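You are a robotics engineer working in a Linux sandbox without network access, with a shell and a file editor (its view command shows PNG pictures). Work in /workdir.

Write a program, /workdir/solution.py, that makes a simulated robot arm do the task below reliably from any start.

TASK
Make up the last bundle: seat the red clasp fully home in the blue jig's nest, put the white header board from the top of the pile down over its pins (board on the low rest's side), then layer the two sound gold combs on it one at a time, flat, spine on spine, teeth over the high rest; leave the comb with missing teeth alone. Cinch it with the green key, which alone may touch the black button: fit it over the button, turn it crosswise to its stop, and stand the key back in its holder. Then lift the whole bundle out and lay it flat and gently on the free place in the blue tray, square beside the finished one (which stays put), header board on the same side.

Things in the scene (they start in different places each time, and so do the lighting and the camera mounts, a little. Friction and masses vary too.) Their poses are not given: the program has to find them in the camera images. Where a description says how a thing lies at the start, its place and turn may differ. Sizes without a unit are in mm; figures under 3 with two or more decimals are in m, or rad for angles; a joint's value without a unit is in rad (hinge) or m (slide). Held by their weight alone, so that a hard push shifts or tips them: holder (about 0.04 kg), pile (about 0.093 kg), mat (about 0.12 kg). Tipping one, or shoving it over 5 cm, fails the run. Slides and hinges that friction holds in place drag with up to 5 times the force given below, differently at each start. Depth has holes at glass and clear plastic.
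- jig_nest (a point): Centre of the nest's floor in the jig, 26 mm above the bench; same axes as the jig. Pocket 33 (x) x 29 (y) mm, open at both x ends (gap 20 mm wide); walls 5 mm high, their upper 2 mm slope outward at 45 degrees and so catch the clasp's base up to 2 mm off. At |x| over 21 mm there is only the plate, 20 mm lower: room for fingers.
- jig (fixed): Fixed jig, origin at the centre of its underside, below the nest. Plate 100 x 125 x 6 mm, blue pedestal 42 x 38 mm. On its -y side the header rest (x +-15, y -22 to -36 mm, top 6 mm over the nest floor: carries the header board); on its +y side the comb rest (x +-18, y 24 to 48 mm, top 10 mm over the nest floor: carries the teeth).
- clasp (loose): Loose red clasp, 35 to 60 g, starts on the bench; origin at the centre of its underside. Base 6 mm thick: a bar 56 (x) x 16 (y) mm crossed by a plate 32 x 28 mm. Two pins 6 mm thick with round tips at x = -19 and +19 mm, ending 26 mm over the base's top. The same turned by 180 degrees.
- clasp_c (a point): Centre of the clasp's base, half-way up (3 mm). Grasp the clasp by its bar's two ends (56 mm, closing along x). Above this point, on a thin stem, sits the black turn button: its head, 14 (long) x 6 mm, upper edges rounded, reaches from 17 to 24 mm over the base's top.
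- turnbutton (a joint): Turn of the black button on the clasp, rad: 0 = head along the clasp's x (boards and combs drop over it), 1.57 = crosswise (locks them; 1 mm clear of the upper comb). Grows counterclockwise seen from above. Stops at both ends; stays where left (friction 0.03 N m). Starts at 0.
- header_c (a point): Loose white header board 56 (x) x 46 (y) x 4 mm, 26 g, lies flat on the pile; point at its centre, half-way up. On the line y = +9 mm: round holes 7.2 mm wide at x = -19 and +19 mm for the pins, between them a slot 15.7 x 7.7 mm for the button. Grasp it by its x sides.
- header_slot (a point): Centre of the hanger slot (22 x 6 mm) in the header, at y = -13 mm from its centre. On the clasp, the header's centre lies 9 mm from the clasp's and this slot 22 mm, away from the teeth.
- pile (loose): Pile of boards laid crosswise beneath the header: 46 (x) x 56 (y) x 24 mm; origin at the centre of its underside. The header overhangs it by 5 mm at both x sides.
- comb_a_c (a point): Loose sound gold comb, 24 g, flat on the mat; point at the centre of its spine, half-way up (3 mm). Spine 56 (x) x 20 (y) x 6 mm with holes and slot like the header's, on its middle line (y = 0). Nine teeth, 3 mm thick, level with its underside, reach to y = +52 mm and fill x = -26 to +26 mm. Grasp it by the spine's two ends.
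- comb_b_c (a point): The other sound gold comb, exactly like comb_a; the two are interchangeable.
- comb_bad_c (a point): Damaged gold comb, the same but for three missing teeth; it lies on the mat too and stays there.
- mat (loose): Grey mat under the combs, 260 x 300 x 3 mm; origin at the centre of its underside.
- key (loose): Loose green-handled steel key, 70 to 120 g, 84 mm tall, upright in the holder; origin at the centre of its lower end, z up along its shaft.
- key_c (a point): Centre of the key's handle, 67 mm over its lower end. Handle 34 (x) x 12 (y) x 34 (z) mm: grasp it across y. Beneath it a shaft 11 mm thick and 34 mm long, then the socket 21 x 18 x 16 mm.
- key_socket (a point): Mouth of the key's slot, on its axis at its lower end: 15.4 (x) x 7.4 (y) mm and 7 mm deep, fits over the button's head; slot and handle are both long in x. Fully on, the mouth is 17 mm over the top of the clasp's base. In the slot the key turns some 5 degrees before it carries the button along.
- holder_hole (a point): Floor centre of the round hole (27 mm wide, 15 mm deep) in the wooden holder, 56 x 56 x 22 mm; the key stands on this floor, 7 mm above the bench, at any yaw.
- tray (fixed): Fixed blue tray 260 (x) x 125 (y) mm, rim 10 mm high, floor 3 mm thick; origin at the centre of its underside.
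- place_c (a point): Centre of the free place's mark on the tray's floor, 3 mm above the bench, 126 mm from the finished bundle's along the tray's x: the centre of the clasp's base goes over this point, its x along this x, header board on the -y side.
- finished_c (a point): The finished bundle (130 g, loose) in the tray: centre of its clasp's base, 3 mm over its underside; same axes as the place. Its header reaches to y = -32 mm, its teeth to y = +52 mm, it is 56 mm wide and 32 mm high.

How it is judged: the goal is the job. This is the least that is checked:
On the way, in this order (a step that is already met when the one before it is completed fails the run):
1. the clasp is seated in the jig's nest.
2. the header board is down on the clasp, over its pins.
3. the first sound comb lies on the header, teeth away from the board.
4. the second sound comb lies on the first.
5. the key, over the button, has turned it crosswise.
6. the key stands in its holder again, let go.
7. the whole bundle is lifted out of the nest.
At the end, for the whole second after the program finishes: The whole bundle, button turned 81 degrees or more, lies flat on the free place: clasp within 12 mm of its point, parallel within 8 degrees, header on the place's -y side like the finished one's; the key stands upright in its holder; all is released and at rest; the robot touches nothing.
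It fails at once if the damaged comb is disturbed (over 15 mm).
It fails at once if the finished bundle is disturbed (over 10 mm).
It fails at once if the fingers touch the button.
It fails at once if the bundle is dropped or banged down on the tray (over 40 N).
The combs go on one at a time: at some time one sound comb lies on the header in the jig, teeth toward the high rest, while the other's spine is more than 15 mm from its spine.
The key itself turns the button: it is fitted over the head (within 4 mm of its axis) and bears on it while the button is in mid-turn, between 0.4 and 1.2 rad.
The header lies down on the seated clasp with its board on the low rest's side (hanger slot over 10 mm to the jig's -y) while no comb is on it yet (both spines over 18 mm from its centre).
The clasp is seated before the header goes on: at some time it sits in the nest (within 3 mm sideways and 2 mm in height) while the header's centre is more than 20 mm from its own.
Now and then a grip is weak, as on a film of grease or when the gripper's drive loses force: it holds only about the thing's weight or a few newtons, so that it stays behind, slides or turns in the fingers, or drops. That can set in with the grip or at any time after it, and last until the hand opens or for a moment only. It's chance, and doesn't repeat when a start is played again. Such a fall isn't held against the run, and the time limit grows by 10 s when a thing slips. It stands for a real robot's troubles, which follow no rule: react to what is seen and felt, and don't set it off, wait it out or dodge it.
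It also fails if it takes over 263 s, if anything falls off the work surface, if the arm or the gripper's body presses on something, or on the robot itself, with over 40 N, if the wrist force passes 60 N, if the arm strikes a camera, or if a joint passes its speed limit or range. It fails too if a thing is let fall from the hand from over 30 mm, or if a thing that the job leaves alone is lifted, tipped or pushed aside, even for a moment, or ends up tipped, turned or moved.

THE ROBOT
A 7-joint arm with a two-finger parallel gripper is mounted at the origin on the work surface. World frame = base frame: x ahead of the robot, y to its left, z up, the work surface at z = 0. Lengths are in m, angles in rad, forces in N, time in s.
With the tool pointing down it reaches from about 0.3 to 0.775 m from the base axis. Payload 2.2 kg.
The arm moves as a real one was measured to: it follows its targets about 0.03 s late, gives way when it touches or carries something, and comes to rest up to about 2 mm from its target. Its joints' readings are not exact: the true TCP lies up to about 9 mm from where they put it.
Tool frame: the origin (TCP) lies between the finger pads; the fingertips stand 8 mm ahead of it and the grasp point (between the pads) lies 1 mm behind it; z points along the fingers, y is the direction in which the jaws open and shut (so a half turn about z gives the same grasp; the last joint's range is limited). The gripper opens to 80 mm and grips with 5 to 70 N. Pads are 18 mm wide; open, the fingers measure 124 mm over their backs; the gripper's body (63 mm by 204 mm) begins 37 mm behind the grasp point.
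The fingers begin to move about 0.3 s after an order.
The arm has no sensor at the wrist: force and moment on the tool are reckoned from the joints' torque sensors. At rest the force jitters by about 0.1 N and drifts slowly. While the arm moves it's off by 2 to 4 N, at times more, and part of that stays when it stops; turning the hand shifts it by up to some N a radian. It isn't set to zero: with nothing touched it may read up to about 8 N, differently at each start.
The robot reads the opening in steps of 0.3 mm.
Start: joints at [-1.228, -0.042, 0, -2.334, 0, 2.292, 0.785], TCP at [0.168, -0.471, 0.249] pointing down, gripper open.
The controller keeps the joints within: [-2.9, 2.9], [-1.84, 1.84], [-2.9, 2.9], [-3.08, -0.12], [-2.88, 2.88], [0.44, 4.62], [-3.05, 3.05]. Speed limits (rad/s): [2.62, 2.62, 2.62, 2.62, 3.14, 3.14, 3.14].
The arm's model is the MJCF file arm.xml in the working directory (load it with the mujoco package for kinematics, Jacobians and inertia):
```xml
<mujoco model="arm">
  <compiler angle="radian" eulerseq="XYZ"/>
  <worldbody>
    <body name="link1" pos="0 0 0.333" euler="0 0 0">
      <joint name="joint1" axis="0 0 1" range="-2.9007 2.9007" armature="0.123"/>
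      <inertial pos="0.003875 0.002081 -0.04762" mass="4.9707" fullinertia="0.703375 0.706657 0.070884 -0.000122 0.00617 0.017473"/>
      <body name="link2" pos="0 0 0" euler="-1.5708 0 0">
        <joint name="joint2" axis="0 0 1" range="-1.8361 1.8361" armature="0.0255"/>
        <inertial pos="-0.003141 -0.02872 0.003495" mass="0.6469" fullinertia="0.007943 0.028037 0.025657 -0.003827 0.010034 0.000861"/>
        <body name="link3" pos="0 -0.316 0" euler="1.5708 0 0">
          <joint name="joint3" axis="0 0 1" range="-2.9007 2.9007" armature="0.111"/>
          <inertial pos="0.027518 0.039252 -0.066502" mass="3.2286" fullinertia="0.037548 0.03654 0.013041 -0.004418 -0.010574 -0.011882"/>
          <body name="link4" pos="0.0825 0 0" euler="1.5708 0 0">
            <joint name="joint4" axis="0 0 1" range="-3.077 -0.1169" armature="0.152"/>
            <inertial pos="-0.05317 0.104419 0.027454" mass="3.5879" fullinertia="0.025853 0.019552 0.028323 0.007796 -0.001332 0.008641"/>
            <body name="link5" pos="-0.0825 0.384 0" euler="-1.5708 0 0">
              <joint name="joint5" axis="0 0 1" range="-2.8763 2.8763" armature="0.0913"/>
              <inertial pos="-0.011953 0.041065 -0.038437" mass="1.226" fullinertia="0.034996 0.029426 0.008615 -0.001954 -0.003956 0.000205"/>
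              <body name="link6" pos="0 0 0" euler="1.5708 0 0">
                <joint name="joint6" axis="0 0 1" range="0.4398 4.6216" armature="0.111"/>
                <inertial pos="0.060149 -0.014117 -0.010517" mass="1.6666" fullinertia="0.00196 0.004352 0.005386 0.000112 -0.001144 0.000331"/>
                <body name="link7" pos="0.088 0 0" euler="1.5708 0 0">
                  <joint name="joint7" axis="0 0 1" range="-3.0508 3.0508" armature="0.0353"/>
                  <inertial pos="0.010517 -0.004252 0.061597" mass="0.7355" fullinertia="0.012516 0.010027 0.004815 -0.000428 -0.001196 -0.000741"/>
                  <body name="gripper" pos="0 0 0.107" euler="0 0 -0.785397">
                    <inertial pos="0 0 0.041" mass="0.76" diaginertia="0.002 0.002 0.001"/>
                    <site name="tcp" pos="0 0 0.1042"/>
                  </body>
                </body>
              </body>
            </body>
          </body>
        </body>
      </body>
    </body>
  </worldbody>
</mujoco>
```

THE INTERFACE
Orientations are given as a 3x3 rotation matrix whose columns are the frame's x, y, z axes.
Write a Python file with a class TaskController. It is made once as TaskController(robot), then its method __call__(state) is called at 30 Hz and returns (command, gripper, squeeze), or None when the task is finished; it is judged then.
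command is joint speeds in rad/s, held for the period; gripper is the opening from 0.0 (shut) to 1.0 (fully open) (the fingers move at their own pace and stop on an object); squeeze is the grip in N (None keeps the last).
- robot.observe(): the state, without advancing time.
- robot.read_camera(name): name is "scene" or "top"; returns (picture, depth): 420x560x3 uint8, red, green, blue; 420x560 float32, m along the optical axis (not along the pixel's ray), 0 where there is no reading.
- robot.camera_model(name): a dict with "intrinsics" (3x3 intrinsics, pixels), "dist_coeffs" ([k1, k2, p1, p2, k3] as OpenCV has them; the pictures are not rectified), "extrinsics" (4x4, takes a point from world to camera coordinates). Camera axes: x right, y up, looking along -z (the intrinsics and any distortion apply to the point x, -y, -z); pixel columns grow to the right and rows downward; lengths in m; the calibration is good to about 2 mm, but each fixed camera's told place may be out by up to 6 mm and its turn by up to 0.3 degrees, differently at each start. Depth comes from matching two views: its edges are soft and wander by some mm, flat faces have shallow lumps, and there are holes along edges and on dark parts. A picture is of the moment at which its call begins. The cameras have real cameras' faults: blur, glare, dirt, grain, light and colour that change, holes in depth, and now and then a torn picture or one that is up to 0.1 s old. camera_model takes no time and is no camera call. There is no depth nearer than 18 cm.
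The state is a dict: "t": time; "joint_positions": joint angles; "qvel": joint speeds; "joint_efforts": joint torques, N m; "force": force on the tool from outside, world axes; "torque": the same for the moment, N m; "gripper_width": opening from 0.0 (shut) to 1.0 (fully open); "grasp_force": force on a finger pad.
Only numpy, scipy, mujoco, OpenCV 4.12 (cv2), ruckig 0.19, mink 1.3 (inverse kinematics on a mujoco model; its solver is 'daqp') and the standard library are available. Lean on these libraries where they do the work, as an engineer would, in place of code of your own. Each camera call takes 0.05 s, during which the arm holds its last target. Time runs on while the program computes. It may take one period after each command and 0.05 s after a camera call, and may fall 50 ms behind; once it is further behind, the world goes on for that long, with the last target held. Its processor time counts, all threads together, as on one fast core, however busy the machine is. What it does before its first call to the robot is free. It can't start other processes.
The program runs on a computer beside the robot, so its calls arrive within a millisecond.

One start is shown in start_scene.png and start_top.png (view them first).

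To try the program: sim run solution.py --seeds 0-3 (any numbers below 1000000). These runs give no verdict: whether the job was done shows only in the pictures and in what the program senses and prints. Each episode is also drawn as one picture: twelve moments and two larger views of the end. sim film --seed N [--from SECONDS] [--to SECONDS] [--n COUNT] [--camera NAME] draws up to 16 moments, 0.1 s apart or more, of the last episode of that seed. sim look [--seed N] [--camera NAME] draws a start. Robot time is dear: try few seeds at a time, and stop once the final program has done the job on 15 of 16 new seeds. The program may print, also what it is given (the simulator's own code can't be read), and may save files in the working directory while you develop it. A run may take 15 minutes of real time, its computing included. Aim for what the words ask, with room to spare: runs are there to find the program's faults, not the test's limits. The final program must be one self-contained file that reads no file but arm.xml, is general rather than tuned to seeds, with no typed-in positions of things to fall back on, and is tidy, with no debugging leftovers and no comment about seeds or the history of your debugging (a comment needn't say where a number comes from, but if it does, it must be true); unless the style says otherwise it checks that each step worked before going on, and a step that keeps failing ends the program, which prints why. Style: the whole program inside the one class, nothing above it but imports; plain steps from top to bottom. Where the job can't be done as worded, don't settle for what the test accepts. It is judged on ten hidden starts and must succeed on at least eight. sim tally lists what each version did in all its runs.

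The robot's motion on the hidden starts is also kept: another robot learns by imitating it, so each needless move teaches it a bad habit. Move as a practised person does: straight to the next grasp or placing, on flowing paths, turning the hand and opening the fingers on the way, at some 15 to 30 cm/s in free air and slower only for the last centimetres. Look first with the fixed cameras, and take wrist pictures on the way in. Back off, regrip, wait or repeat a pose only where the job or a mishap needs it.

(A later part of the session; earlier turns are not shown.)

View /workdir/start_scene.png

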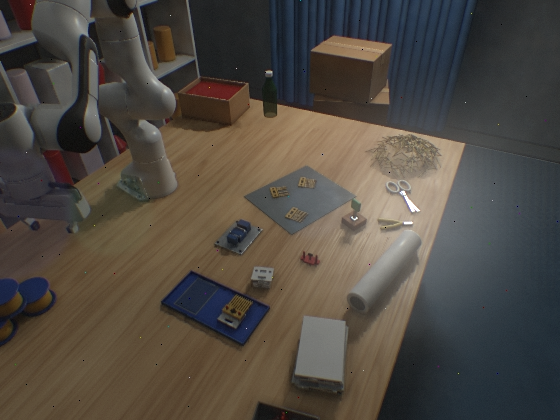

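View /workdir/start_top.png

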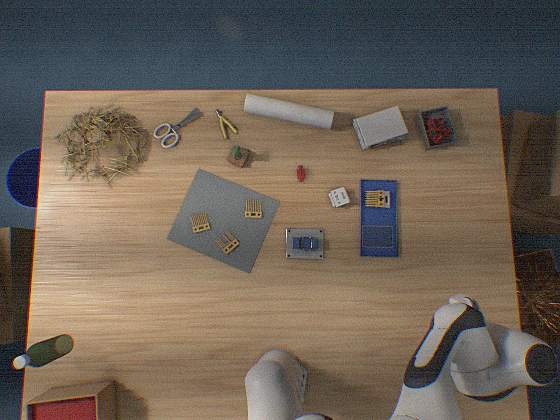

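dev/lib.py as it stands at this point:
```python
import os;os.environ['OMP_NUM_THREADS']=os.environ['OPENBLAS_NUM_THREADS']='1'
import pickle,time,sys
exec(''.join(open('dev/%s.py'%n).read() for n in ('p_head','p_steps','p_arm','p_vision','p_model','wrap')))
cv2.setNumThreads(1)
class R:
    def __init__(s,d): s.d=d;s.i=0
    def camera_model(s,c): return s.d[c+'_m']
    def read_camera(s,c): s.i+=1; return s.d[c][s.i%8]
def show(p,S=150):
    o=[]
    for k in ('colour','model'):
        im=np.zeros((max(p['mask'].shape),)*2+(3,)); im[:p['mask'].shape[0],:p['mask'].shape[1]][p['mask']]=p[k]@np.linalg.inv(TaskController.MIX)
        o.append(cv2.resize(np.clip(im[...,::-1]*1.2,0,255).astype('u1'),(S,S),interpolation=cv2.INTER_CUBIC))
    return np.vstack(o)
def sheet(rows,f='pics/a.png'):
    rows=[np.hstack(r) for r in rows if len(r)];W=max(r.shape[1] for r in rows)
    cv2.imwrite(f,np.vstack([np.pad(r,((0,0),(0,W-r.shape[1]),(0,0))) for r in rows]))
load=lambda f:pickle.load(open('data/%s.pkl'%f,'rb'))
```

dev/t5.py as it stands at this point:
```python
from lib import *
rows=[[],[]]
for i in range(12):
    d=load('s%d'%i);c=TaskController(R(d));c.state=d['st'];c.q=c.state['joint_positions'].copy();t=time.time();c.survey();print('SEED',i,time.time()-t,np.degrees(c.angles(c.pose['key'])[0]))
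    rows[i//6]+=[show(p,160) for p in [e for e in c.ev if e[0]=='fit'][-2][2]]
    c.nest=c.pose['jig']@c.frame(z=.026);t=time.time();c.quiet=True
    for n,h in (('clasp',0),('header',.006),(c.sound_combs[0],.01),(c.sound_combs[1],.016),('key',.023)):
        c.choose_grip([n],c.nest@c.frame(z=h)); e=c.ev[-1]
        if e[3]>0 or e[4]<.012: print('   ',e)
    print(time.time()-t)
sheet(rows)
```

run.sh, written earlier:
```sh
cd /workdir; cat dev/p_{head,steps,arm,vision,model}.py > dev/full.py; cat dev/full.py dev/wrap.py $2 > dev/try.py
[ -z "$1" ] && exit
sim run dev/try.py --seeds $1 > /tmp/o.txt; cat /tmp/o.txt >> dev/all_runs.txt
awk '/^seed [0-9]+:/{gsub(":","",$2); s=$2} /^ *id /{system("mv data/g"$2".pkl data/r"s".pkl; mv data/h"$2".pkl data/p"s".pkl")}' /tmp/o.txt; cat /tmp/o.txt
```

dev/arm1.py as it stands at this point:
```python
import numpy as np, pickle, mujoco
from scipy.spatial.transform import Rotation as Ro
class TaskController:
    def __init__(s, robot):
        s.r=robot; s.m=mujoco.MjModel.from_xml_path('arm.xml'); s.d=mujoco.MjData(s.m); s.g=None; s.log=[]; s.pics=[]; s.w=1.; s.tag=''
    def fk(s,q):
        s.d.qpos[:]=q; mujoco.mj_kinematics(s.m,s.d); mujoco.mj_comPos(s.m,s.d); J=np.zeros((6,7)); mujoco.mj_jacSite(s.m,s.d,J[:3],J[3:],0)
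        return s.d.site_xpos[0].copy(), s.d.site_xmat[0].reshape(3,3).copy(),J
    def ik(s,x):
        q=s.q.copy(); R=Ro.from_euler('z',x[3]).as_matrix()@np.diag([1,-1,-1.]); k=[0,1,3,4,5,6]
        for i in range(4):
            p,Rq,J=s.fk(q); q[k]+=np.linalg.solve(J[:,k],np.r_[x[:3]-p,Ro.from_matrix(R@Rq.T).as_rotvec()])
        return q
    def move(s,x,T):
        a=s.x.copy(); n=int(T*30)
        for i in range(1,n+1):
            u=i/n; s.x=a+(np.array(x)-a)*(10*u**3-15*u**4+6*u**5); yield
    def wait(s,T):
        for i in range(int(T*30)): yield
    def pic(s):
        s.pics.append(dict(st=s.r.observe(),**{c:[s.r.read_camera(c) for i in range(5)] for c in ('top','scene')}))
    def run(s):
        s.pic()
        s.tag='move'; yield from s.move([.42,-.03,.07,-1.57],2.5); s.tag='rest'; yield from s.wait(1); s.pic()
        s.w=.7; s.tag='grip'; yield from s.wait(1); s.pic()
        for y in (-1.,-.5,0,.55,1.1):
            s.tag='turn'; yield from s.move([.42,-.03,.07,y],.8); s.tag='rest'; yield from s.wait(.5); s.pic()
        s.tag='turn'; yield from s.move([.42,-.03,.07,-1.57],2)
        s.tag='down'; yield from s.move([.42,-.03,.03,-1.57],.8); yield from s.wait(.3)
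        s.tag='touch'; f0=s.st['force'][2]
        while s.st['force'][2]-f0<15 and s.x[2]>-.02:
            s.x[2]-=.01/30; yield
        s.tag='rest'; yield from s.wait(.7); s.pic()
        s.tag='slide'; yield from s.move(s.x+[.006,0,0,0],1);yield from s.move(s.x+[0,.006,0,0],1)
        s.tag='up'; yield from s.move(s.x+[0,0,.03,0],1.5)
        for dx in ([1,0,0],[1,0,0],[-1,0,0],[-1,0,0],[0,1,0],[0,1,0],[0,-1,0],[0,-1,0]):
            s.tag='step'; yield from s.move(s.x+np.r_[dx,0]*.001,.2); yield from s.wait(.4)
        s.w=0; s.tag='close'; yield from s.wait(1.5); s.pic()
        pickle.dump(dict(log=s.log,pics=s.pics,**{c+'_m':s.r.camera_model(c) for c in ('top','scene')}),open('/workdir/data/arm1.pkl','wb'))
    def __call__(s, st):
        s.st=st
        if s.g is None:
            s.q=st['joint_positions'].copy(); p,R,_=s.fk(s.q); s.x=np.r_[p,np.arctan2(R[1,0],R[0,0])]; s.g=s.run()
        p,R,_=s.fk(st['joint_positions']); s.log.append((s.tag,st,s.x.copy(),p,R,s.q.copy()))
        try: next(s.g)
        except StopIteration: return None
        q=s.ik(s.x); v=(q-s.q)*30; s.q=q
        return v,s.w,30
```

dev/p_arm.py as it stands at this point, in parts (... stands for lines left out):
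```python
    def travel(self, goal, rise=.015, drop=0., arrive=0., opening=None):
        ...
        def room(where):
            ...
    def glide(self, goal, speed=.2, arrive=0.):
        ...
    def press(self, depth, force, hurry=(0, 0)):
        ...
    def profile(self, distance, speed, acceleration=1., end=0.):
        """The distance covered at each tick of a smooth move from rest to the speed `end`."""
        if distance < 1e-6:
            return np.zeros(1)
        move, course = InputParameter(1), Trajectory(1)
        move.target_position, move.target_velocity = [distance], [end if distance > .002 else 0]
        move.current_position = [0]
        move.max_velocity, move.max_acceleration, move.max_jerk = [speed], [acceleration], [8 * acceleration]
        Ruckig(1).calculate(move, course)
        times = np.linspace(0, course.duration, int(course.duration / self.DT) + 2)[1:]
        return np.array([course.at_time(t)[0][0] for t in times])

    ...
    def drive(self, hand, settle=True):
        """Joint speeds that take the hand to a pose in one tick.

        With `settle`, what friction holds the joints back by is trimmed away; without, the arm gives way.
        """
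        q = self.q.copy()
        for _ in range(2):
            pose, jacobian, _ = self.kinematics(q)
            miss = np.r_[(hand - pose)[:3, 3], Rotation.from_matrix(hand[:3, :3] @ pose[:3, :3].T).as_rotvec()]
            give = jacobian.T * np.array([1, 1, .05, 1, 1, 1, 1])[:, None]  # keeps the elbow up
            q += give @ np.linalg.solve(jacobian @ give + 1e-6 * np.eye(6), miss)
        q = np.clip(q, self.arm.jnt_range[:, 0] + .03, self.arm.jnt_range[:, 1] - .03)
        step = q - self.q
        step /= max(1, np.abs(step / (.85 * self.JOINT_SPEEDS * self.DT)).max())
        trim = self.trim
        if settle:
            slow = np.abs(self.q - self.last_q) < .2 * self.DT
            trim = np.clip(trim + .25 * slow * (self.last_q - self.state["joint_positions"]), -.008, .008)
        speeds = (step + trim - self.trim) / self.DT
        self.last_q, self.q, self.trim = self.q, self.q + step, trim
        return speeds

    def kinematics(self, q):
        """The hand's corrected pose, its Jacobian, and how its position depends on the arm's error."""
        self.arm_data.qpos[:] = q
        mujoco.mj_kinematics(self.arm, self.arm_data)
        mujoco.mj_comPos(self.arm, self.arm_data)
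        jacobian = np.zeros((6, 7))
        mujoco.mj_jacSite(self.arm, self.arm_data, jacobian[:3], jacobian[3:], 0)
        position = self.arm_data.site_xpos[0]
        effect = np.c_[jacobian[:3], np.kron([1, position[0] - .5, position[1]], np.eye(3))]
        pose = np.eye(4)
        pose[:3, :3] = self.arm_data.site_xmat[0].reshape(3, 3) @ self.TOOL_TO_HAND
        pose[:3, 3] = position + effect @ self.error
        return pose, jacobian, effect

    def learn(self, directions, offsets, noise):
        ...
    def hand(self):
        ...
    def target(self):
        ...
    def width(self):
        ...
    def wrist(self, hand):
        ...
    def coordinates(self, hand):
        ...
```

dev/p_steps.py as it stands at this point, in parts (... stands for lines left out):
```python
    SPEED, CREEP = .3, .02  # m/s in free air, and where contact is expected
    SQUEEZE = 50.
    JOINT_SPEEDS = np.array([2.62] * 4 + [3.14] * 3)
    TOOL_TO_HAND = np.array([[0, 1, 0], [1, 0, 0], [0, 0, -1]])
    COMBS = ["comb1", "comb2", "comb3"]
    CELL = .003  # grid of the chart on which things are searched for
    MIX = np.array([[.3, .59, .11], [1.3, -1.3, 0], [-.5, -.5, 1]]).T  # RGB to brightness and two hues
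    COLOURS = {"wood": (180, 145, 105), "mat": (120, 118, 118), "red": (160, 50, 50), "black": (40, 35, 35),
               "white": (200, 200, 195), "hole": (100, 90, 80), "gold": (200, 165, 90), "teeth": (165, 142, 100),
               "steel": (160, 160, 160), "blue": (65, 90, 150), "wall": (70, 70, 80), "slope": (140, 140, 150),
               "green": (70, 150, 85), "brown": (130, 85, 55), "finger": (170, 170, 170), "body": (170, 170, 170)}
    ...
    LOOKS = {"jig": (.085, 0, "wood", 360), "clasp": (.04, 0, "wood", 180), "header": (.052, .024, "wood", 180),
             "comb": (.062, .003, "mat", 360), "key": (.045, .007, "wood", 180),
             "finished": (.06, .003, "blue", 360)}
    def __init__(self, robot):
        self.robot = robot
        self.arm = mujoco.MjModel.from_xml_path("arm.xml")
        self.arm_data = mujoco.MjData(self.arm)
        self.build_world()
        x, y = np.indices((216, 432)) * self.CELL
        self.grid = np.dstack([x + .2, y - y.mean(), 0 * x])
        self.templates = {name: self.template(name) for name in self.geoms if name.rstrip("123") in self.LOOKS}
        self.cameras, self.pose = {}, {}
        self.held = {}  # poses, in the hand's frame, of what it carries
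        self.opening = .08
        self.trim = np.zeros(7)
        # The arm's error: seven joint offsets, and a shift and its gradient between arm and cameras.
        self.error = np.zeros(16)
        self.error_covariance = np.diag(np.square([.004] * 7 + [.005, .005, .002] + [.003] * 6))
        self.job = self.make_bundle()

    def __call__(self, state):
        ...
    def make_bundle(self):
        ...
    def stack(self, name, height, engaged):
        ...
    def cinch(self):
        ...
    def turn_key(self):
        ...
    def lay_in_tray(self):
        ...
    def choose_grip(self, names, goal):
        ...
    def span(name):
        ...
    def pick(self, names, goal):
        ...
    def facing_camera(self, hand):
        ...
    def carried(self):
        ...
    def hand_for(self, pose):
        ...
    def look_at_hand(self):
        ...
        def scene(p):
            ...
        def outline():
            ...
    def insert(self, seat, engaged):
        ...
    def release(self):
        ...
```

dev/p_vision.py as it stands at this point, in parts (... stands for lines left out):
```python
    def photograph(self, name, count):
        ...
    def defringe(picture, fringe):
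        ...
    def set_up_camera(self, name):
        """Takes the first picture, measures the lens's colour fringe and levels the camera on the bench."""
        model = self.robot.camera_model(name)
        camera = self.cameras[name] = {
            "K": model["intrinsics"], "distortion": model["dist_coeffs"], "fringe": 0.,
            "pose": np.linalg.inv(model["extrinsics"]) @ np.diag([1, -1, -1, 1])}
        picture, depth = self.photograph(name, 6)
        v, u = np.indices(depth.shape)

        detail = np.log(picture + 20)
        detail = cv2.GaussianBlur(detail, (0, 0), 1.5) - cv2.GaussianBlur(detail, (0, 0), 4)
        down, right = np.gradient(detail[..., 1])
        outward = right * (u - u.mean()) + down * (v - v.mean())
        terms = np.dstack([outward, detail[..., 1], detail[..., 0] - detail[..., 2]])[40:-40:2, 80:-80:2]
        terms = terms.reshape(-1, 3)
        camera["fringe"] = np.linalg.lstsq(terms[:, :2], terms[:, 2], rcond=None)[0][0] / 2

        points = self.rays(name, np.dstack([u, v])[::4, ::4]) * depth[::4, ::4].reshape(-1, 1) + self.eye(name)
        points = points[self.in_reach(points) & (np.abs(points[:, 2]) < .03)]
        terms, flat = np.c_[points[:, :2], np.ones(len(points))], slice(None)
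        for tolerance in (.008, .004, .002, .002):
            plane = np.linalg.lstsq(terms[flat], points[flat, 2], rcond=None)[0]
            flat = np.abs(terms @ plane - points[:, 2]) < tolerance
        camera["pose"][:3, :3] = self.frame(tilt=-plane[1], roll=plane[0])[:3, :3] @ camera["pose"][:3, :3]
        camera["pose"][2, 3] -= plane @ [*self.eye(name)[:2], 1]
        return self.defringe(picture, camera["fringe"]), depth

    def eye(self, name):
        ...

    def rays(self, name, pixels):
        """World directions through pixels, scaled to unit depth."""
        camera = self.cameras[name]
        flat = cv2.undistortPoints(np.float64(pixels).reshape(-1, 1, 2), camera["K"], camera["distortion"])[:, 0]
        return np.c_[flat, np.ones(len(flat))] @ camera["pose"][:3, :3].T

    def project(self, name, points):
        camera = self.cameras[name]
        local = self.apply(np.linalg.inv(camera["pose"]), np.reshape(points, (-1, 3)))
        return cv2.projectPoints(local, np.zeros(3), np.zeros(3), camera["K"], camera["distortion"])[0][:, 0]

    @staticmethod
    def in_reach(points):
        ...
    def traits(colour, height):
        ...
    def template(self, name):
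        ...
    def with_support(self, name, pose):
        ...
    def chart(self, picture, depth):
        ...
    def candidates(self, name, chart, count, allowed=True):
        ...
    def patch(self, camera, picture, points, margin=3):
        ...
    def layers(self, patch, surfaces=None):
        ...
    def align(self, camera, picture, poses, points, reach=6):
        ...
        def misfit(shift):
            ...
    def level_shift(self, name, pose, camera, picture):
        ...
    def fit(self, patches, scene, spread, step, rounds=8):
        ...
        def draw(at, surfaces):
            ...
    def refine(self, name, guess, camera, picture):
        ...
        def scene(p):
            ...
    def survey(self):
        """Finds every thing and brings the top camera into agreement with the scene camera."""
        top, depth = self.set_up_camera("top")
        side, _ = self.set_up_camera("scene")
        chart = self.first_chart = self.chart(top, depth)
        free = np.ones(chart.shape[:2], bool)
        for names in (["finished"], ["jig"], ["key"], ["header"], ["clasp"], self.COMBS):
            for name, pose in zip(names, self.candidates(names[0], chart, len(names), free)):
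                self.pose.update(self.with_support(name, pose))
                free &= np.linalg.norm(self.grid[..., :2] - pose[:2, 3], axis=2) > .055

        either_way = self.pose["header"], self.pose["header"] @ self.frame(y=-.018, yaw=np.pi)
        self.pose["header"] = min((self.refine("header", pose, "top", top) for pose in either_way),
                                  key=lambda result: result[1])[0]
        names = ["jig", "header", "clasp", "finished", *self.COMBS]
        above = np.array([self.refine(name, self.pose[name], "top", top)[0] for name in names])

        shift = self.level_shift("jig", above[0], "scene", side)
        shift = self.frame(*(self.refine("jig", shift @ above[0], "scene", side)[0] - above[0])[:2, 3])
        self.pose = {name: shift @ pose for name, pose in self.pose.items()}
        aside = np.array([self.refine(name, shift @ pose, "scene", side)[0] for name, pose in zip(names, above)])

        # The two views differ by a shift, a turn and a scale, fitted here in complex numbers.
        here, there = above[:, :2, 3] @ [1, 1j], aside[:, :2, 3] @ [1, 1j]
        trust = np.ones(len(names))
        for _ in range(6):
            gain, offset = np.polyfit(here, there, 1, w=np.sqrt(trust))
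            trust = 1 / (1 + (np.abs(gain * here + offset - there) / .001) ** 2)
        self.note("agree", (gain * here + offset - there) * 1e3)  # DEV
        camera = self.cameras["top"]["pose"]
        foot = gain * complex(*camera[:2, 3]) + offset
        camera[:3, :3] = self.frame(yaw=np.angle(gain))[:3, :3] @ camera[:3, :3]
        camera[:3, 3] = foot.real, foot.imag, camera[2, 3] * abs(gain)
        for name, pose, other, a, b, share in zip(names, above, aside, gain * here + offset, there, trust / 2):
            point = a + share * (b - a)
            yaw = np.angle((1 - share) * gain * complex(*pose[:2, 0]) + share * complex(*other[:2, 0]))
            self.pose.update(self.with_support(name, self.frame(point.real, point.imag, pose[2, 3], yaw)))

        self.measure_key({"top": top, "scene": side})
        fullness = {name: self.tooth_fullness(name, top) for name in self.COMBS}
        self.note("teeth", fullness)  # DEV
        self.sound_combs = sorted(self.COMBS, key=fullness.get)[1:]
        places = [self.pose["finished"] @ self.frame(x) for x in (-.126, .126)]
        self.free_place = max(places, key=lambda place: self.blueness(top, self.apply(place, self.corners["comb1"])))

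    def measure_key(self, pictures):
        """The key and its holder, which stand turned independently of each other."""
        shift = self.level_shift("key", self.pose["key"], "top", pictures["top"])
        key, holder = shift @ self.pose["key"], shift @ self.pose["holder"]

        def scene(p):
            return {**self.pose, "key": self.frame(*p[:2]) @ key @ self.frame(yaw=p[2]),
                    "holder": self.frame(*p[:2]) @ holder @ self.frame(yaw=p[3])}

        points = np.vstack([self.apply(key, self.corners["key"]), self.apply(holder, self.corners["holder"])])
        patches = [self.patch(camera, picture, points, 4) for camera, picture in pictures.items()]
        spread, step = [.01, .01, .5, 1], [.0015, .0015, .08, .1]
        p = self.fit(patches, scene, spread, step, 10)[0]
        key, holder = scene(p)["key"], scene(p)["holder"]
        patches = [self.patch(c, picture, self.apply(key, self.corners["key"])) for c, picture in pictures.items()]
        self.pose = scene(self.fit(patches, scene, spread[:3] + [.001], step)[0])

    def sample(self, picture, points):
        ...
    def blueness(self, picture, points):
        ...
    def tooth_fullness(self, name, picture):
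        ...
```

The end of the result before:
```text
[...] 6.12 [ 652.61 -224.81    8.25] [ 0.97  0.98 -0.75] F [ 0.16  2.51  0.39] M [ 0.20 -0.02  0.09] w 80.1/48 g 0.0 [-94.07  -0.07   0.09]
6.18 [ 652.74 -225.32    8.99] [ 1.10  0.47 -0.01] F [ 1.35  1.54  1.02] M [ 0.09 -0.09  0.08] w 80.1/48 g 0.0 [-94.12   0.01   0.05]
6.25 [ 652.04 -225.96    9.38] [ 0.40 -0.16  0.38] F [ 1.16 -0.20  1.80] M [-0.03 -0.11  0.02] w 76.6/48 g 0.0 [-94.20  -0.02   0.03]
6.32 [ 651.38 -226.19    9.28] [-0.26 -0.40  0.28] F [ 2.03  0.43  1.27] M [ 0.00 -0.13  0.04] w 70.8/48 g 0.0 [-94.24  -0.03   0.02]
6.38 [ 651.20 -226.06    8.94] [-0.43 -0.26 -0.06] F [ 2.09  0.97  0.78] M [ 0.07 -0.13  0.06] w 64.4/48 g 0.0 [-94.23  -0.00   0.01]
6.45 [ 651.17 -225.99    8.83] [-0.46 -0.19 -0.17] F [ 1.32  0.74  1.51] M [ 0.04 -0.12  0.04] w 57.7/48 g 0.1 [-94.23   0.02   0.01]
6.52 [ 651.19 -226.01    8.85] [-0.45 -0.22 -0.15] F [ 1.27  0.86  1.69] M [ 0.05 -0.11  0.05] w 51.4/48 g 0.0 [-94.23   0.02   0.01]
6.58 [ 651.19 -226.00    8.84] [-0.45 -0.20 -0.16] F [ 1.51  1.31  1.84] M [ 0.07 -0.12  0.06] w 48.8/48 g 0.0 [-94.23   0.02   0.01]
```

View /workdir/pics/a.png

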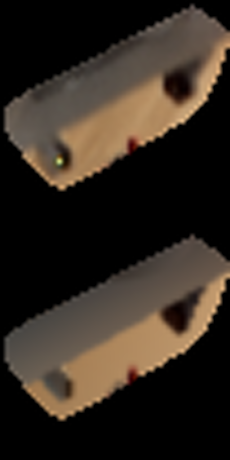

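```bash
cd /workdir; cat > dev/id.py <<'E'
from lib import *
np.set_printoptions(precision=4)
L=load('arm1b')['log'];m=mujoco.MjModel.from_xml_path('arm.xml');d=mujoco.MjData(m)
t=np.array([l[1]['t'] for l in L]);q=np.array([l[1]['joint_positions'] for l in L]);v=np.array([l[1]['qvel'] for l in L]);c=np.array([l[5] for l in L]);tau=np.array([l[1]['joint_efforts'] for l in L])
a=np.gradient(v,t,axis=0);I=[];G=[]
for i in range(len(t)):
    d.qpos[:]=q[i];d.qvel[:]=0;mujoco.mj_forward(m,d);G.append(d.qfrc_bias.copy());r=np.zeros(7);mujoco.mj_mulM(m,d,r,a[i]);I.append(r)
I=np.array(I);G=np.array(G);e=c-q
for j in range(7):
    k=(abs(v[:,j])>.012)&(t<20.6)
    A=np.c_[I[:,j],v[:,j],np.sign(v[:,j])][k];co=np.linalg.lstsq(A,e[k,j])[0]
    A2=np.c_[e[:,j],v[:,j],np.tanh(v[:,j]/.01),np.ones(len(t))];c2=np.linalg.lstsq(A2,(tau-G)[:,j])[0]
    print(j,k.sum(),'Kp',round(1/co[0]),co[1:],np.std(A@co-e[k,j]).round(4),'| tau',c2,np.std(A2@c2-(tau-G)[:,j]).round(2))
E
python dev/id.py
```

```text
0 68 Kp 2178 [0.0309 0.0034] 0.0004 | tau [294.9491 -10.4389   0.2585  -0.1916] 0.51
1 153 Kp 355 [0.0321 0.0032] 0.0011 | tau [261.6353 -10.322    0.4858   0.3848] 0.62
/workdir/dev/id.py:13: RuntimeWarning: divide by zero encountered in scalar divide
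  print(j,k.sum(),'Kp',round(1/co[0]),co[1:],np.std(A@co-e[k,j]).round(4),'| tau',c2,np.std(A2@c2-(tau-G)[:,j]).round(2))
Traceback (most recent call last):
  File "/workdir/dev/id.py", line 13, in <module>
    print(j,k.sum(),'Kp',round(1/co[0]),co[1:],np.std(A@co-e[k,j]).round(4),'| tau',c2,np.std(A2@c2-(tau-G)[:,j]).round(2))
                         ~~~~~^^^^^^^^^
OverflowError: cannot convert float infinity to integer
```

```bash
cd /workdir; python - <<'E'
s=open('dev/arm1.py').read()
a=s.index("    def run(s)");b=s.index("    def __call__")
s=s[:a]+'''    def run(s):
        yield from s.move([.55,-.2,.2,-1.57],2)
        r=np.random.default_rng(0)
        for i in range(10):
            yield from s.move(np.array([.55,-.2,.2,-1.57])+r.uniform(-1,1,4)*[.04,.04,.04,.25],.5); yield from s.wait(.4)
        pickle.dump(dict(log=s.log),open('/workdir/data/arm2.pkl','wb'))
'''+s[b:]
open('dev/arm2.py','w').write(s)
E
sim run dev/arm2.py --seeds 3; cat > dev/id2.py <<'E'
from lib import *
from scipy.optimize import least_squares
np.set_printoptions(precision=3)
x=open('arm.xml').read().replace('<worldbody>','<option gravity="0 0 0" timestep="0.00333333333" integrator="implicitfast"/><worldbody>')
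class Arm:
    def __init__(s,p,q):
        s.m=m=mujoco.MjModel.from_xml_string(x);s.d=mujoco.MjData(m);s.p=p;m.dof_damping[:]=p[7:14];m.dof_frictionloss[:]=p[14:21];m.dof_solimp[:,:2]=.999;s.d.qpos[:]=q;s.c=q.copy();s.f=q.copy()
    def step(s,v):
        for k in range(10):
            s.c=s.c+v/300;s.f+=(s.c-s.f)*(1-np.exp(-1/300/s.p[21]));s.d.qfrc_applied[:]=s.p[:7]*(s.f-s.d.qpos);mujoco.mj_step(s.m,s.d)
        return s.d.qpos.copy()
if __name__=='__main__':
    L=load('arm2')['log'];q=np.array([l[1]['joint_positions'] for l in L]);c=np.array([l[5] for l in L])
    p0=np.array([600,600,600,600,250,150,50,18,18,18,18,6,4,1.2,1.5,1.5,1.5,1.5,.8,.4,.25,.004])
    def f(z):
        a=Arm(p0*np.exp(z),q[0]);return np.r_[(np.array([a.step(v) for v in np.diff(c,axis=0)*30])-q[1:]).ravel()*1e3,z*.5]
    r=least_squares(f,np.zeros(22)+.01,diff_step=None,max_nfev=20);p=p0*np.exp(r.x);print(p[:21].reshape(3,7),p[21],r.fun[:-22].reshape(-1,7).std(0));np.save('data/arm.npy',p)
E
python dev/id2.py
```

```text
seed 3: ran (12.3 s)
  peaks (forces smoothed over 0.04 s; joint_speed as a share of its limit): {'wrist_N': 4.32, 'joint_speed': 0.43}
seed 3 drawn, picture: /workdir/pics/film_15_3.png
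1 run
[[ 721.634  563.05  1691.302 1227.741  251.723  385.071  130.857]
 [  12.543   11.963   15.312   38.606    6.06    15.794    1.01 ]
 [   0.671    0.933    2.48     0.613    0.808    0.241    0.214]] 0.022242771365395906 [1.001 2.581 2.869 4.013 1.698 4.479 3.732]
```

```bash
cd /workdir; sed -i "s/arm1b/arm2/; s/round(1\/co\[0\])/round(1\/(co[0]+1e-9))/" dev/id.py; cat >> dev/id.py <<'E'
np.set_printoptions(precision=2,floatmode='fixed',sign=' ')
for i in range(86,120): print('%.3f'%t[i],*[np.array([(c[i,j]-c[86,j])*1e3,(q[i,j]-c[86,j])*1e3,I[i,j],(tau-G)[i,j]]) for j in (0,1,3,5)])
E
python dev/id.py
```

```text
0 198 Kp 680 [0.0338 0.0012] 0.001 | tau [610.3858 -20.6489   0.0159  -0.7052] 0.7
1 207 Kp 407 [0.0349 0.0017] 0.0029 | tau [345.4445 -12.2106   0.0318   0.2281] 1.09
2 81 Kp -3391 [ 0.0783 -0.0021] 0.002 | tau [174.9034   7.5425   1.5453  -0.1106] 1.5
3 200 Kp 384 [0.0436 0.0016] 0.0052 | tau [98.3025 -4.1078  0.3275 -0.2429] 1.02
4 17 Kp 129 [-0.006 -0.   ] 0.0012 | tau [46.4566 -2.9718  0.3684  0.1326] 0.16
5 179 Kp 1771 [0.0448 0.0022] 0.0062 | tau [ 5.3566 -0.5067  0.2804 -0.4463] 0.24
6 201 Kp 79 [0.0239 0.0022] 0.0044 | tau [17.3774 -0.5293  0.1149  0.0536] 0.1
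2.867 [ 0.00 -1.05 -0.06  0.41] [ 0.00  0.36 -0.24  0.90] [ 0.00  0.45  0.16 -1.37] [ 0.00  1.03  0.02 -0.67]
2.900 [ 0.00 -1.06 -0.00  0.53] [-0.00  0.34  0.03  0.97] [-0.00  0.45 -0.01 -1.51] [ 0.00  1.04 -0.01 -0.71]
2.933 [ 0.24 -1.05  0.30  0.66] [-0.25  0.37 -0.04  0.59] [-0.02  0.44  0.02 -1.19] [-0.23  1.03 -0.00 -0.64]
2.967 [ 1.69 -0.93  1.14  1.44] [-1.78  0.33 -0.62 -0.45] [-0.14  0.44  0.29 -0.74] [-1.64  1.04  0.05 -0.64]
3.000 [ 5.11 -0.38  2.58  3.04] [-5.34 -0.01 -1.92 -2.32] [-0.37  0.46  0.88  0.36] [-4.96  1.04  0.15 -0.54]
3.033 [ 10.75   1.31   4.05   3.23] [-11.15  -1.24  -3.51  -4.29] [-0.65  0.49  1.58  1.20] [-10.50   1.03   0.11  -0.71]
3.067 [ 18.53   4.89   5.13   4.71] [-19.00  -4.20  -4.80  -5.74] [-0.80  0.51  2.06  2.21] [-18.20   0.07  -0.04  -0.70]
3.100 [ 28.05  11.10   5.40   5.79] [-28.38  -9.66  -5.55  -5.37] [-0.62  0.60  2.38  1.26] [-27.76  -3.86  -0.10  -1.18]
3.133 [ 38.71  20.08   4.63   5.74] [-38.56 -18.00  -5.32  -6.29] [ 0.07  0.83  2.38  2.01] [-38.63 -11.60  -0.06  -0.99]
3.167 [ 49.77  31.65   2.86   2.92] [-48.77 -29.03  -3.92  -4.33] [ 1.31  1.28  1.89  0.87] [-50.08 -22.76  -0.01  -1.16]
3.200 [60.46 44.96  0.50 -0.35] [-58.29 -41.93  -1.65  -1.69] [ 3.03  2.14  0.91 -0.27] [-61.31 -36.30  -0.01  -1.18]
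3.233 [70.02 58.83 -2.08 -2.58] [-66.52 -55.50   1.15   0.33] [ 4.99  3.44 -0.40 -0.25] [-71.50 -50.99  -0.03  -0.71]
3.267 [77.86 71.78 -4.48 -4.09] [-73.05 -68.43   3.91   2.41] [ 6.89  4.93 -1.73 -0.93] [-79.94 -65.38  -0.05  -0.57]
3.300 [83.55 82.41 -6.22 -5.21] [-77.68 -79.39   6.05   5.17] [ 8.44  6.37 -2.79 -2.71] [-86.12 -78.08  -0.05  -0.86]
3.333 [87.00 89.66 -6.93 -6.68] [-80.43 -87.40   7.31   6.42] [ 9.45  7.40 -3.43 -3.18] [-89.88 -87.83  -0.04  -0.81]
3.367 [88.47 93.15 -6.32 -6.34] [-81.60 -91.93   7.27   5.33] [ 9.90  7.90 -3.36 -2.21] [-91.50 -93.78  -0.01  -0.55]
3.400 [88.71 93.51 -4.31 -3.69] [-81.78 -92.87   5.44   5.43] [ 9.97  7.95 -2.45 -2.24] [-91.76 -95.71  -0.12  -0.57]
3.433 [88.71 92.83 -1.93 -2.66] [-81.78 -91.08   2.90   3.97] [ 9.97  7.93 -1.28 -1.67] [-91.76 -95.67  -0.10  -0.38]
3.467 [88.71 91.13  0.29 -1.74] [-81.78 -87.88   0.54   1.64] [ 9.97  7.93 -0.14 -0.91] [-91.76 -95.04   0.15  -0.32]
3.500 [ 88.71  88.75   1.96   1.29] [-81.78 -84.26  -1.35  -0.46] [ 9.97  7.94  0.73 -0.00] [-91.76 -93.02   0.23  -0.32]
3.533 [ 88.71  86.57   2.62   1.81] [-81.78 -81.23  -2.44  -0.97] [ 9.97  7.92  1.12  0.48] [-91.76 -90.06   0.14  -0.29]
3.567 [ 88.71  85.66   2.17   0.78] [-81.78 -79.37  -2.69  -1.86] [ 9.97  7.94  1.16  1.50] [-91.76 -87.38   0.02  -0.06]
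3.600 [ 88.71  85.76   1.10   0.39] [-81.78 -78.91  -1.72  -1.67] [ 9.97  7.95  0.90  1.28] [-91.76 -85.99   0.00  -0.17]
3.633 [ 88.71  86.09   0.32   1.16] [-81.78 -79.20  -0.60  -2.54] [ 9.97  8.32  0.45  1.98] [-91.76 -85.87   0.03   0.05]
3.667 [88.71 86.69 -0.36  0.87] [-81.78 -79.65   0.05  -1.45] [ 9.97  8.97 -0.10  1.27] [-91.76 -85.87  -0.02  -0.11]
3.700 [88.71 87.39 -0.85  0.59] [-81.78 -80.16   0.52  -1.23] [ 9.97  9.45 -0.42  1.09] [-91.76 -85.88  -0.07  -0.22]
3.733 [88.71 87.81 -0.77 -0.73] [-81.78 -80.59   0.68  -0.67] [ 9.97  9.62 -0.43  0.71] [-91.76 -85.88  -0.06  -0.34]
3.767 [88.71 87.87 -0.14 -1.00] [-81.78 -80.76   0.38  -0.67] [ 9.97  9.61 -0.19  0.54] [-91.76 -85.87  -0.03  -0.42]
3.800 [88.71 87.85  0.15 -0.74] [-81.78 -80.76  -0.04  -0.58] [ 9.97  9.63  0.04  0.48] [-91.76 -85.90   0.00  -0.42]
3.833 [88.69 87.87 -0.05 -0.85] [-82.00 -80.78  -0.06  -0.66] [ 9.78  9.62  0.03  0.52] [-91.78 -86.07   0.00  -0.40]
3.867 [88.57 87.87 -0.24 -0.92] [-83.36 -80.78  -0.15  -1.37] [ 8.57  9.61 -0.01  0.67] [-91.93 -86.07  -0.03  -0.36]
3.900 [88.29 87.82 -0.42 -0.85] [-86.52 -80.86  -0.89  -1.90] [ 5.75  9.58  0.04 -0.00] [-92.27 -86.24  -0.03  -0.58]
3.933 [87.83 87.73 -0.48 -0.32] [-91.75 -81.67  -1.83  -3.06] [ 1.10  9.03 -0.05 -0.61] [-92.85 -86.71  -0.05  -0.88]
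3.967 [87.19 87.42 -0.50 -2.17] [-98.94 -84.11  -2.65  -3.99] [-5.26  6.97 -0.05 -0.27] [-93.69 -87.48  -0.05  -0.71]
```

```bash
cd /workdir; python - <<'E'
s=open('dev/id2.py').read()
s=s.replace("        for k in range(10):\n","        mujoco.mj_forward(s.m,s.d);J=np.zeros((6,7));mujoco.mj_jacSite(s.m,s.d,J[:3],J[3:],0);K=np.diag(s.p[:7])+J.T*np.repeat(s.p[22:24],3)@J;D=J.T*np.repeat(s.p[24:26],3)@J\n        for k in range(20):\n")
s=s.replace("v/300","v/600").replace("1/300/","1/600/").replace("0.00333333333","0.001666666667").replace("s.p[:7]*(s.f-s.d.qpos)","K@(s.f-s.d.qpos)-D@s.d.qvel")
s=s.replace("[600,600,600,600,250,150,50,18,18,18,18,6,4,1.2,1.5,1.5,1.5,1.5,.8,.4,.25,.004]","[200,150,250,125,100,60,20,4,4,4,4,2,1,.5,.7,.9,.7,.7,.5,.25,.2,.01,1500,50,30,1]").replace("zeros(22)","zeros(26)").replace(":-22",":-26").replace("p[21],r.fun","p[21:],r.fun").replace("diff_step=None","jac=lambda z:(lambda f0:np.array([(f(z+e)-f0)/.02 for e in np.eye(26)*.02]).T)(f(z))")
open('dev/id2.py','w').write(s)
E
time python dev/id2.py
```

```text
[[115.34  154.912  68.643  98.593 141.188  55.246  37.807]
 [  4.747   5.77    5.571   5.443  14.971   2.108   1.58 ]
 [  0.489   0.698   0.403   0.436   0.702   0.381   0.267]] [   0.001 1182.627   86.647   21.267    0.891] [0.507 0.397 0.43  0.484 0.74  0.775 0.529]

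real	2m23.502s
user	2m23.042s
sys	0m0.363s
```

```bash
cd /workdir; python - <<'E'
s=open('dev/p_arm.py').read()
a=s.index("        trim = self.trim\n");b=s.index("    def kinematics")
s=s[:a]+'''        if settle:
            behind = self.last_q - self.state["joint_positions"]
            slow = np.linalg.norm(jacobian[:3] @ step) < .08 * self.DT and abs(step[6]) < .5 * self.DT
            self.trim = np.clip(self.trim + .15 * behind, -.008, .008) if slow else .9 * self.trim
        # The arm is a soft spring: lead it by what its inertia and friction will cost, and it does not swing.
        torque = np.zeros(7)
        mujoco.mj_makeM(self.arm, self.arm_data)
        mujoco.mj_mulM(self.arm, self.arm_data, torque, (step - self.q + self.last_q) / self.DT ** 2)
        torque += self.JOINT_FRICTION * np.tanh(step / (.005 * self.DT))
        stiffness = np.diag(self.JOINT_STIFFNESS) + jacobian.T * self.TOOL_STIFFNESS @ jacobian
        lead = self.trim + np.clip(np.linalg.solve(stiffness, torque), -.03, .03)
        speeds = np.clip((step + lead - self.lead) / self.DT, -.92 * self.JOINT_SPEEDS, .92 * self.JOINT_SPEEDS)
        self.last_q, self.q, self.lead = self.q, self.q + step, self.lead + speeds * self.DT - step
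        return speeds

'''+s[b:]
s=s.replace("[8 * acceleration]","[4 * acceleration]")
open('dev/p_arm.py','w').write(s)
s=open('dev/p_steps.py').read()
s=s.replace("    TOOL_TO_HAND","""    JOINT_STIFFNESS = np.array([115, 155, 70, 100, 140, 55, 38])  # these three are fitted to the arm's response
    TOOL_STIFFNESS = np.array([1200] * 3 + [85] * 3)
    JOINT_FRICTION = np.array([.49, .7, .4, .44, .7, .38, .27])
    TOOL_TO_HAND""").replace("self.trim = np.zeros(7)","self.trim, self.lead = np.zeros(7), np.zeros(7)")
open('dev/p_steps.py','w').write(s)
s=open('dev/p_vision.py').read()
s=s.replace('''        shift = self.level_shift("key", self.pose["key"], "top", pictures["top"])
''','''        offsets = self.cloud("top", depth) - self.pose["key"][:3, 3]
        handle = offsets[(np.hypot(*offsets.T[:2]) < .04) & (offsets[:, 2] > .06) & (offsets[:, 2] < .1)]
        shift = self.frame(*handle[:, :2].mean(0)) if len(handle) else np.eye(4)
''').replace("measure_key(self, pictures)","measure_key(self, pictures, depth)").replace('"scene": side})','"scene": side}, depth)')
s=s.replace('''self.rays(name, np.dstack([u, v])[::4, ::4]) * depth[::4, ::4].reshape(-1, 1) + self.eye(name)''','self.cloud(name, depth, 4)')
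s=s.replace("    def project(",'''    def cloud(self, name, depth, stride=1):
        pixels = np.dstack(np.indices(depth.shape)[::-1])[::stride, ::stride]
        return self.eye(name) + self.rays(name, pixels) * depth[::stride, ::stride].reshape(-1, 1)

    def project(''')
open('dev/p_vision.py','w').write(s)
E
cat > dev/t6.py <<'E'
from id2 import *
np.set_printoptions(precision=2,floatmode='fixed',sign=' ')
c=TaskController(None);q=np.array([-1.228,-.042,0,-2.334,0,2.292,.785]);a=Arm(np.load('data/arm.npy'),q);c.q=q.copy();c.last_q=q.copy();c.pose={'jig':c.frame(.4,.3)}
c.state=dict(t=0,joint_positions=q,gripper_width=1,force=np.zeros(3))
def g():
    yield from c.travel(c.frame(.65,-.2,.02,-1.5),drop=.02,arrive=.02);print('press')
    yield from c.press(.012,3);print('glide')
    yield from c.glide(c.frame(.653,-.2,.01,-1.5));print('travel')
    yield from c.travel(c.frame(.45,.1,.06,0));print('hold');T=c.target()
    for i in range(12): yield c.drive(T)
for i,v in enumerate(g()):
    c.state['joint_positions']=a.step(v);c.state['t']+=1/30
    if i%3==0: print('%.2f'%c.state['t'],c.hand()[:3,3]*1e3,(c.hand()-c.kinematics(c.last_q)[0])[:3,3]*1e3,v)
E
python dev/t6.py; python dev/t5.py | grep SEED; bash dev/run.sh 3
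```

```text
0.03 [ 168.07 -470.93  249.39] [ 0.00 -0.00  0.00] [ 0.00 -0.02 -0.00  0.01  0.00 -0.05 -0.00]
0.13 [ 168.07 -470.93  250.00] [ 0.00 -0.00  0.04] [ 0.00 -0.06 -0.00  0.03  0.00 -0.09 -0.00]
0.23 [ 168.11 -471.03  254.32] [ 0.04 -0.10  0.58] [ 0.03 -0.07 -0.02  0.06 -0.00 -0.13  0.00]
0.33 [ 168.80 -470.51  260.90] [ 0.15  0.09  0.61] [ 0.05 -0.09  0.03  0.04 -0.00 -0.14 -0.00]
0.43 [ 173.64 -467.81  266.03] [ 0.96  0.53 -0.23] [ 0.19 -0.12  0.03 -0.10 -0.00  0.00 -0.02]
0.53 [ 186.08 -461.22  268.08] [ 2.52  1.00 -0.64] [ 0.36 -0.09  0.02 -0.09  0.01  0.06 -0.07]
0.63 [ 206.37 -450.11  268.51] [ 3.92  1.49 -0.38] [ 0.49 -0.05  0.02 -0.05  0.01 -0.00 -0.11]
0.73 [ 230.85 -436.18  268.78] [ 4.25  1.84 -0.12] [ 0.55 -0.01  0.02 -0.01  0.01 -0.02 -0.12]
0.83 [ 256.44 -421.51  268.79] [ 3.85  1.90 -0.10] [ 0.58  0.03  0.03  0.05 -0.00 -0.04 -0.10]
0.93 [ 282.19 -406.79  268.77] [ 3.53  1.96 -0.12] [ 0.57  0.08  0.03  0.10 -0.01 -0.02 -0.10]
1.03 [ 308.20 -391.95  268.75] [ 3.46  2.15 -0.14] [ 0.56  0.13  0.03  0.15 -0.01 -0.02 -0.11]
1.13 [ 334.13 -377.12  268.70] [ 3.31  2.32 -0.17] [ 0.55  0.21  0.03  0.20 -0.02  0.01 -0.11]
1.23 [ 359.92 -362.32  266.88] [ 3.03  2.46 -0.45] [ 0.54  0.31  0.03  0.21 -0.02  0.10 -0.13]
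1.33 [ 385.81 -347.57  259.38] [ 2.84  2.55 -1.16] [ 0.52  0.45  0.03  0.20 -0.02  0.25 -0.15]
1.43 [ 411.66 -332.87  244.37] [ 2.62  2.60 -1.86] [ 0.50  0.55  0.03  0.23 -0.02  0.32 -0.16]
1.53 [ 437.57 -318.22  225.48] [ 2.46  2.59 -1.86] [ 0.48  0.62  0.03  0.30 -0.03  0.33 -0.18]
1.63 [ 463.41 -303.44  205.99] [ 2.23  2.71 -1.45] [ 0.45  0.69  0.02  0.38 -0.04  0.31 -0.20]
1.73 [ 489.21 -288.64  186.28] [ 1.96  2.86 -1.25] [ 0.43  0.73  0.02  0.47 -0.05  0.26 -0.22]
1.83 [ 515.04 -273.94  166.33] [ 1.72  2.89 -1.30] [ 0.41  0.76  0.02  0.56 -0.05  0.19 -0.24]
1.93 [ 540.89 -259.28  146.44] [ 1.49  2.90 -1.28] [ 0.39  0.79  0.02  0.66 -0.06  0.13 -0.26]
2.03 [ 566.73 -244.58  126.67] [ 1.26  2.94 -1.14] [ 0.37  0.82  0.02  0.75 -0.06  0.06 -0.28]
2.13 [ 592.38 -229.95  106.85] [ 0.91  2.96 -1.05] [ 0.32  0.81  0.03  0.84 -0.06 -0.09 -0.31]
2.23 [ 615.96 -216.68   86.92] [ 0.35  2.65 -1.07] [ 0.25  0.77  0.02  0.75 -0.06  0.02 -0.27]
2.33 [ 633.99 -206.77   66.73] [-0.53  1.93 -1.36] [ 0.15  0.64  0.02  0.56 -0.05  0.08 -0.18]
2.43 [ 644.37 -201.54   47.21] [-1.02  1.05 -1.49] [ 0.11  0.46 -0.02  0.35 -0.03  0.10 -0.06]
2.53 [ 648.55 -199.97   31.89] [-0.88  0.36 -1.10] [ 0.05  0.24 -0.02  0.15 -0.02  0.09  0.01]
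2.63 [ 649.69 -200.01   23.98] [-0.31 -0.01 -0.23] [ 0.01  0.15 -0.00  0.08 -0.01  0.06  0.01]
2.73 [ 650.17 -200.17   21.13] [ 0.17 -0.17  0.44] [ 0.01  0.08 -0.01  0.03  0.00  0.05 -0.00]
press
2.83 [ 650.07 -200.11   18.78] [ 0.07 -0.11  0.11] [ 0.01  0.04 -0.01  0.01 -0.01  0.03  0.01]
2.93 [ 649.94 -200.01   16.22] [-0.06 -0.01 -0.45] [ 0.00  0.04 -0.00  0.02 -0.00  0.02  0.00]
3.03 [ 649.98 -200.00   14.31] [-0.02  0.00 -0.36] [ 0.00  0.04 -0.00  0.02 -0.00  0.02  0.00]
3.13 [ 650.04 -200.01   12.62] [ 0.04 -0.01 -0.05] [ 0.00  0.04 -0.00  0.02 -0.00  0.02  0.00]
3.23 [ 650.01 -200.00   10.58] [ 0.01  0.00 -0.08] [ 0.00  0.04 -0.00  0.02 -0.00  0.02  0.00]
3.33 [ 649.99 -200.00    8.42] [-0.01  0.00 -0.25] [ 0.00  0.04 -0.00  0.02 -0.00  0.02  0.00]
glide
3.43 [ 650.26 -200.06    8.16] [ 0.13 -0.06  0.07] [ 0.05  0.03 -0.04  0.08  0.02 -0.06  0.03]
3.53 [ 651.79 -199.80    9.40] [ 0.29  0.20  0.40] [ 0.00  0.02  0.00  0.04  0.00 -0.03  0.00]
3.63 [ 652.92 -199.37   10.01] [ 0.05  0.63  0.09] [-0.04 -0.01  0.03 -0.00 -0.02 -0.01 -0.02]
travel
3.73 [ 652.76 -199.95    9.96] [-0.24  0.05 -0.07] [-0.01 -0.09  0.00 -0.05  0.02 -0.08 -0.02]
3.83 [ 653.05 -200.19   11.47] [ 0.05 -0.19  0.07] [-0.01 -0.11  0.01 -0.04  0.04 -0.07 -0.04]
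3.93 [ 653.50 -200.47   18.28] [ 0.50 -0.47  0.85] [-0.00 -0.19  0.01 -0.08  0.02 -0.10 -0.02]
4.03 [ 653.70 -200.45   30.15] [ 0.72 -0.47  1.60] [ 0.05 -0.27 -0.03 -0.14  0.02 -0.12 -0.02]
4.13 [ 652.76 -198.58   42.91] [ 0.63  0.13  1.46] [ 0.04 -0.34  0.01 -0.29  0.01 -0.04 -0.14]
4.23 [ 648.91 -192.03   53.24] [ 0.58  1.07  0.68] [ 0.09 -0.40  0.04 -0.54 -0.14  0.14 -0.31]
4.33 [ 640.34 -177.70   58.40] [ 0.75  2.49 -0.20] [ 0.16 -0.46  0.03 -0.75 -0.02  0.28 -0.67]
4.43 [ 627.41 -156.56   59.37] [ 1.27  3.74 -0.61] [ 0.22 -0.49  0.04 -0.87 -0.03  0.38 -0.83]
4.53 [ 611.52 -132.31   59.44] [ 1.49  4.19 -0.56] [ 0.25 -0.46  0.05 -0.87 -0.04  0.40 -0.87]
4.63 [ 594.58 -107.68   59.59] [ 1.27  4.11 -0.41] [ 0.29 -0.44  0.04 -0.83 -0.04  0.39 -0.84]
4.73 [577.50 -82.88  59.54] [ 0.91  4.19 -0.46] [ 0.32 -0.41  0.04 -0.77 -0.04  0.36 -0.82]
4.83 [560.53 -57.86  59.47] [ 0.67  4.50 -0.53] [ 0.34 -0.38  0.05 -0.71 -0.04  0.33 -0.79]
4.93 [543.59 -32.95  59.50] [ 0.45  4.69 -0.50] [ 0.37 -0.35  0.05 -0.66 -0.04  0.31 -0.76]
5.03 [526.61  -8.19  59.55] [ 0.20  4.73 -0.45] [ 0.40 -0.32  0.05 -0.60 -0.04  0.28 -0.74]
5.13 [ 509.62   16.59   59.56] [-0.06  4.80 -0.44] [ 0.43 -0.29  0.05 -0.55 -0.04  0.26 -0.71]
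5.23 [ 492.66   41.38   59.57] [-0.31  4.88 -0.43] [ 0.44 -0.25  0.05 -0.48 -0.04  0.22 -0.68]
5.33 [ 476.45   64.84   59.64] [-0.42  4.55 -0.36] [ 0.40 -0.20  0.04 -0.37 -0.04  0.17 -0.58]
5.43 [ 463.08   83.48   59.75] [-0.33  3.29 -0.25] [ 0.29 -0.13  0.03 -0.24 -0.03  0.11 -0.41]
5.53 [ 454.60   94.50   59.87] [-0.07  1.40 -0.13] [ 0.17 -0.07  0.02 -0.13 -0.01  0.06 -0.19]
5.63 [ 450.97   98.72   59.99] [ 0.10  0.01 -0.01] [ 0.09 -0.03 -0.02 -0.05  0.03  0.03 -0.05]
5.73 [ 450.01   99.70   60.01] [-0.00 -0.28  0.01] [-0.01  0.03  0.03  0.05 -0.01 -0.06  0.05]
hold
5.83 [ 449.98   99.84   60.01] [-0.02 -0.16  0.01] [ 0.01  0.00 -0.01  0.00 -0.00  0.00 -0.00]
5.93 [ 449.94  100.00   60.01] [-0.06  0.00  0.01] [ 0.01  0.00 -0.01  0.00 -0.00  0.00 -0.00]
6.03 [ 449.90  100.16   60.01] [-0.10  0.16  0.01] [ 0.01  0.00 -0.01  0.00 -0.00  0.00 -0.00]
6.13 [ 449.92  100.08   60.00] [-0.08  0.08  0.00] [ 0.00  0.00 -0.00  0.00 -0.00  0.00 -0.00]
SEED 0 3.7048821449279785 -16.600392511872723
SEED 1 3.276538610458374 -4.42194596112253
SEED 2 3.4354467391967773 132.18782047999844
SEED 3 3.2115237712860107 161.20488236812972
SEED 4 2.9670753479003906 161.45237511894913
SEED 5 3.5027825832366943 129.38943204716256
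SEED 6 3.613691568374634 6.824808961827215
SEED 7 3.093622922897339 12.046112013456472
SEED 8 3.120561361312866 27.079782369769326
SEED 9 2.7337894439697266 -2.035574795020147
SEED 10 3.387991189956665 10.846587731690914
SEED 11 2.5216691493988037 161.11437319284008
seed 3: ran (26.02 s, 1.52 s of it while the program computed)
  peaks (forces smoothed over 0.04 s; joint_speed as a share of its limit): {'wrist_N': 11.33, 'joint_speed': 0.32}
  printed:
    0.00 agree [-0.67+0.09j  0.12-0.j   -0.37-0.34j  0.36+0.19j -0.13+0.2j   0.23-0.12j  0.26-0.03j]
    0.00 teeth {'comb1': 0.9, 'comb2': 0.79, 'comb3': 0.14}
    0.00 grip clasp 0.0 0.016 [ 0.79  0.53 -0.63]
    4.50 saw [5.35 5.69] 0.0
    4.50 learn [5.35 5.69] [6.2  4.51]
    6.46 press 1.2319 11.0964 [0.39 0.17]
    6.72 learn [3.73] [3.6]
    7.66 closed clasp 0.0549 50.1474
    10.04 saw [ 0.79 -1.11] -1.5837
    10.04 learn [ 0.79 -1.11] [2.02 1.54]
    10.89 press 3.7486 10.436 [0.75 0.3 ]
    11.22 insert clasp 0 0 True 3.8359
    12.12 press 3.0643 10.5996 [-0.07  0.34]
    12.46 insert clasp 0 1 True 3.8315
    13.43 press 2.8006 10.544 [-0.79  0.34]
    13.76 insert clasp 0 -1 True 2.6741
    14.72 press 3.5003 10.6703 [0.23 0.46]
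    15.06 insert clasp 1 0 True 3.6102
    16.06 press 3.6612 10.75 [-0.27 -0.24]
    16.39 insert clasp -1 0 True 3.7586
    17.32 press 3.0528 10.4924 [0.02 0.3 ]
    17.66 insert clasp 1 1 True 3.8267
    18.69 press 4.949 11.0968 [-0.14  0.14]
    19.06 insert clasp -1 1 True 3.7944
    19.99 press 2.8187 10.2131 [ 0.38 -0.04]
    20.32 insert clasp -1 -1 True 3.5715
    21.32 press 2.1829 10.9596 [-0.31  1.09]
    21.62 insert clasp 1 -1 True 2.2361
    22.69 press 3.1848 10.2779 [-0.29  0.11]
    23.02 insert clasp 0 2 True 3.9716
    24.06 press 2.1642 11.497 [-1.43  0.07]
    24.36 insert clasp 0 -2 True 2.0951
    Stopped at 24.7 s: the clasp does not go home
    id 7861
seed 3 drawn, picture: /workdir/pics/film_16_3.png
1 run
```

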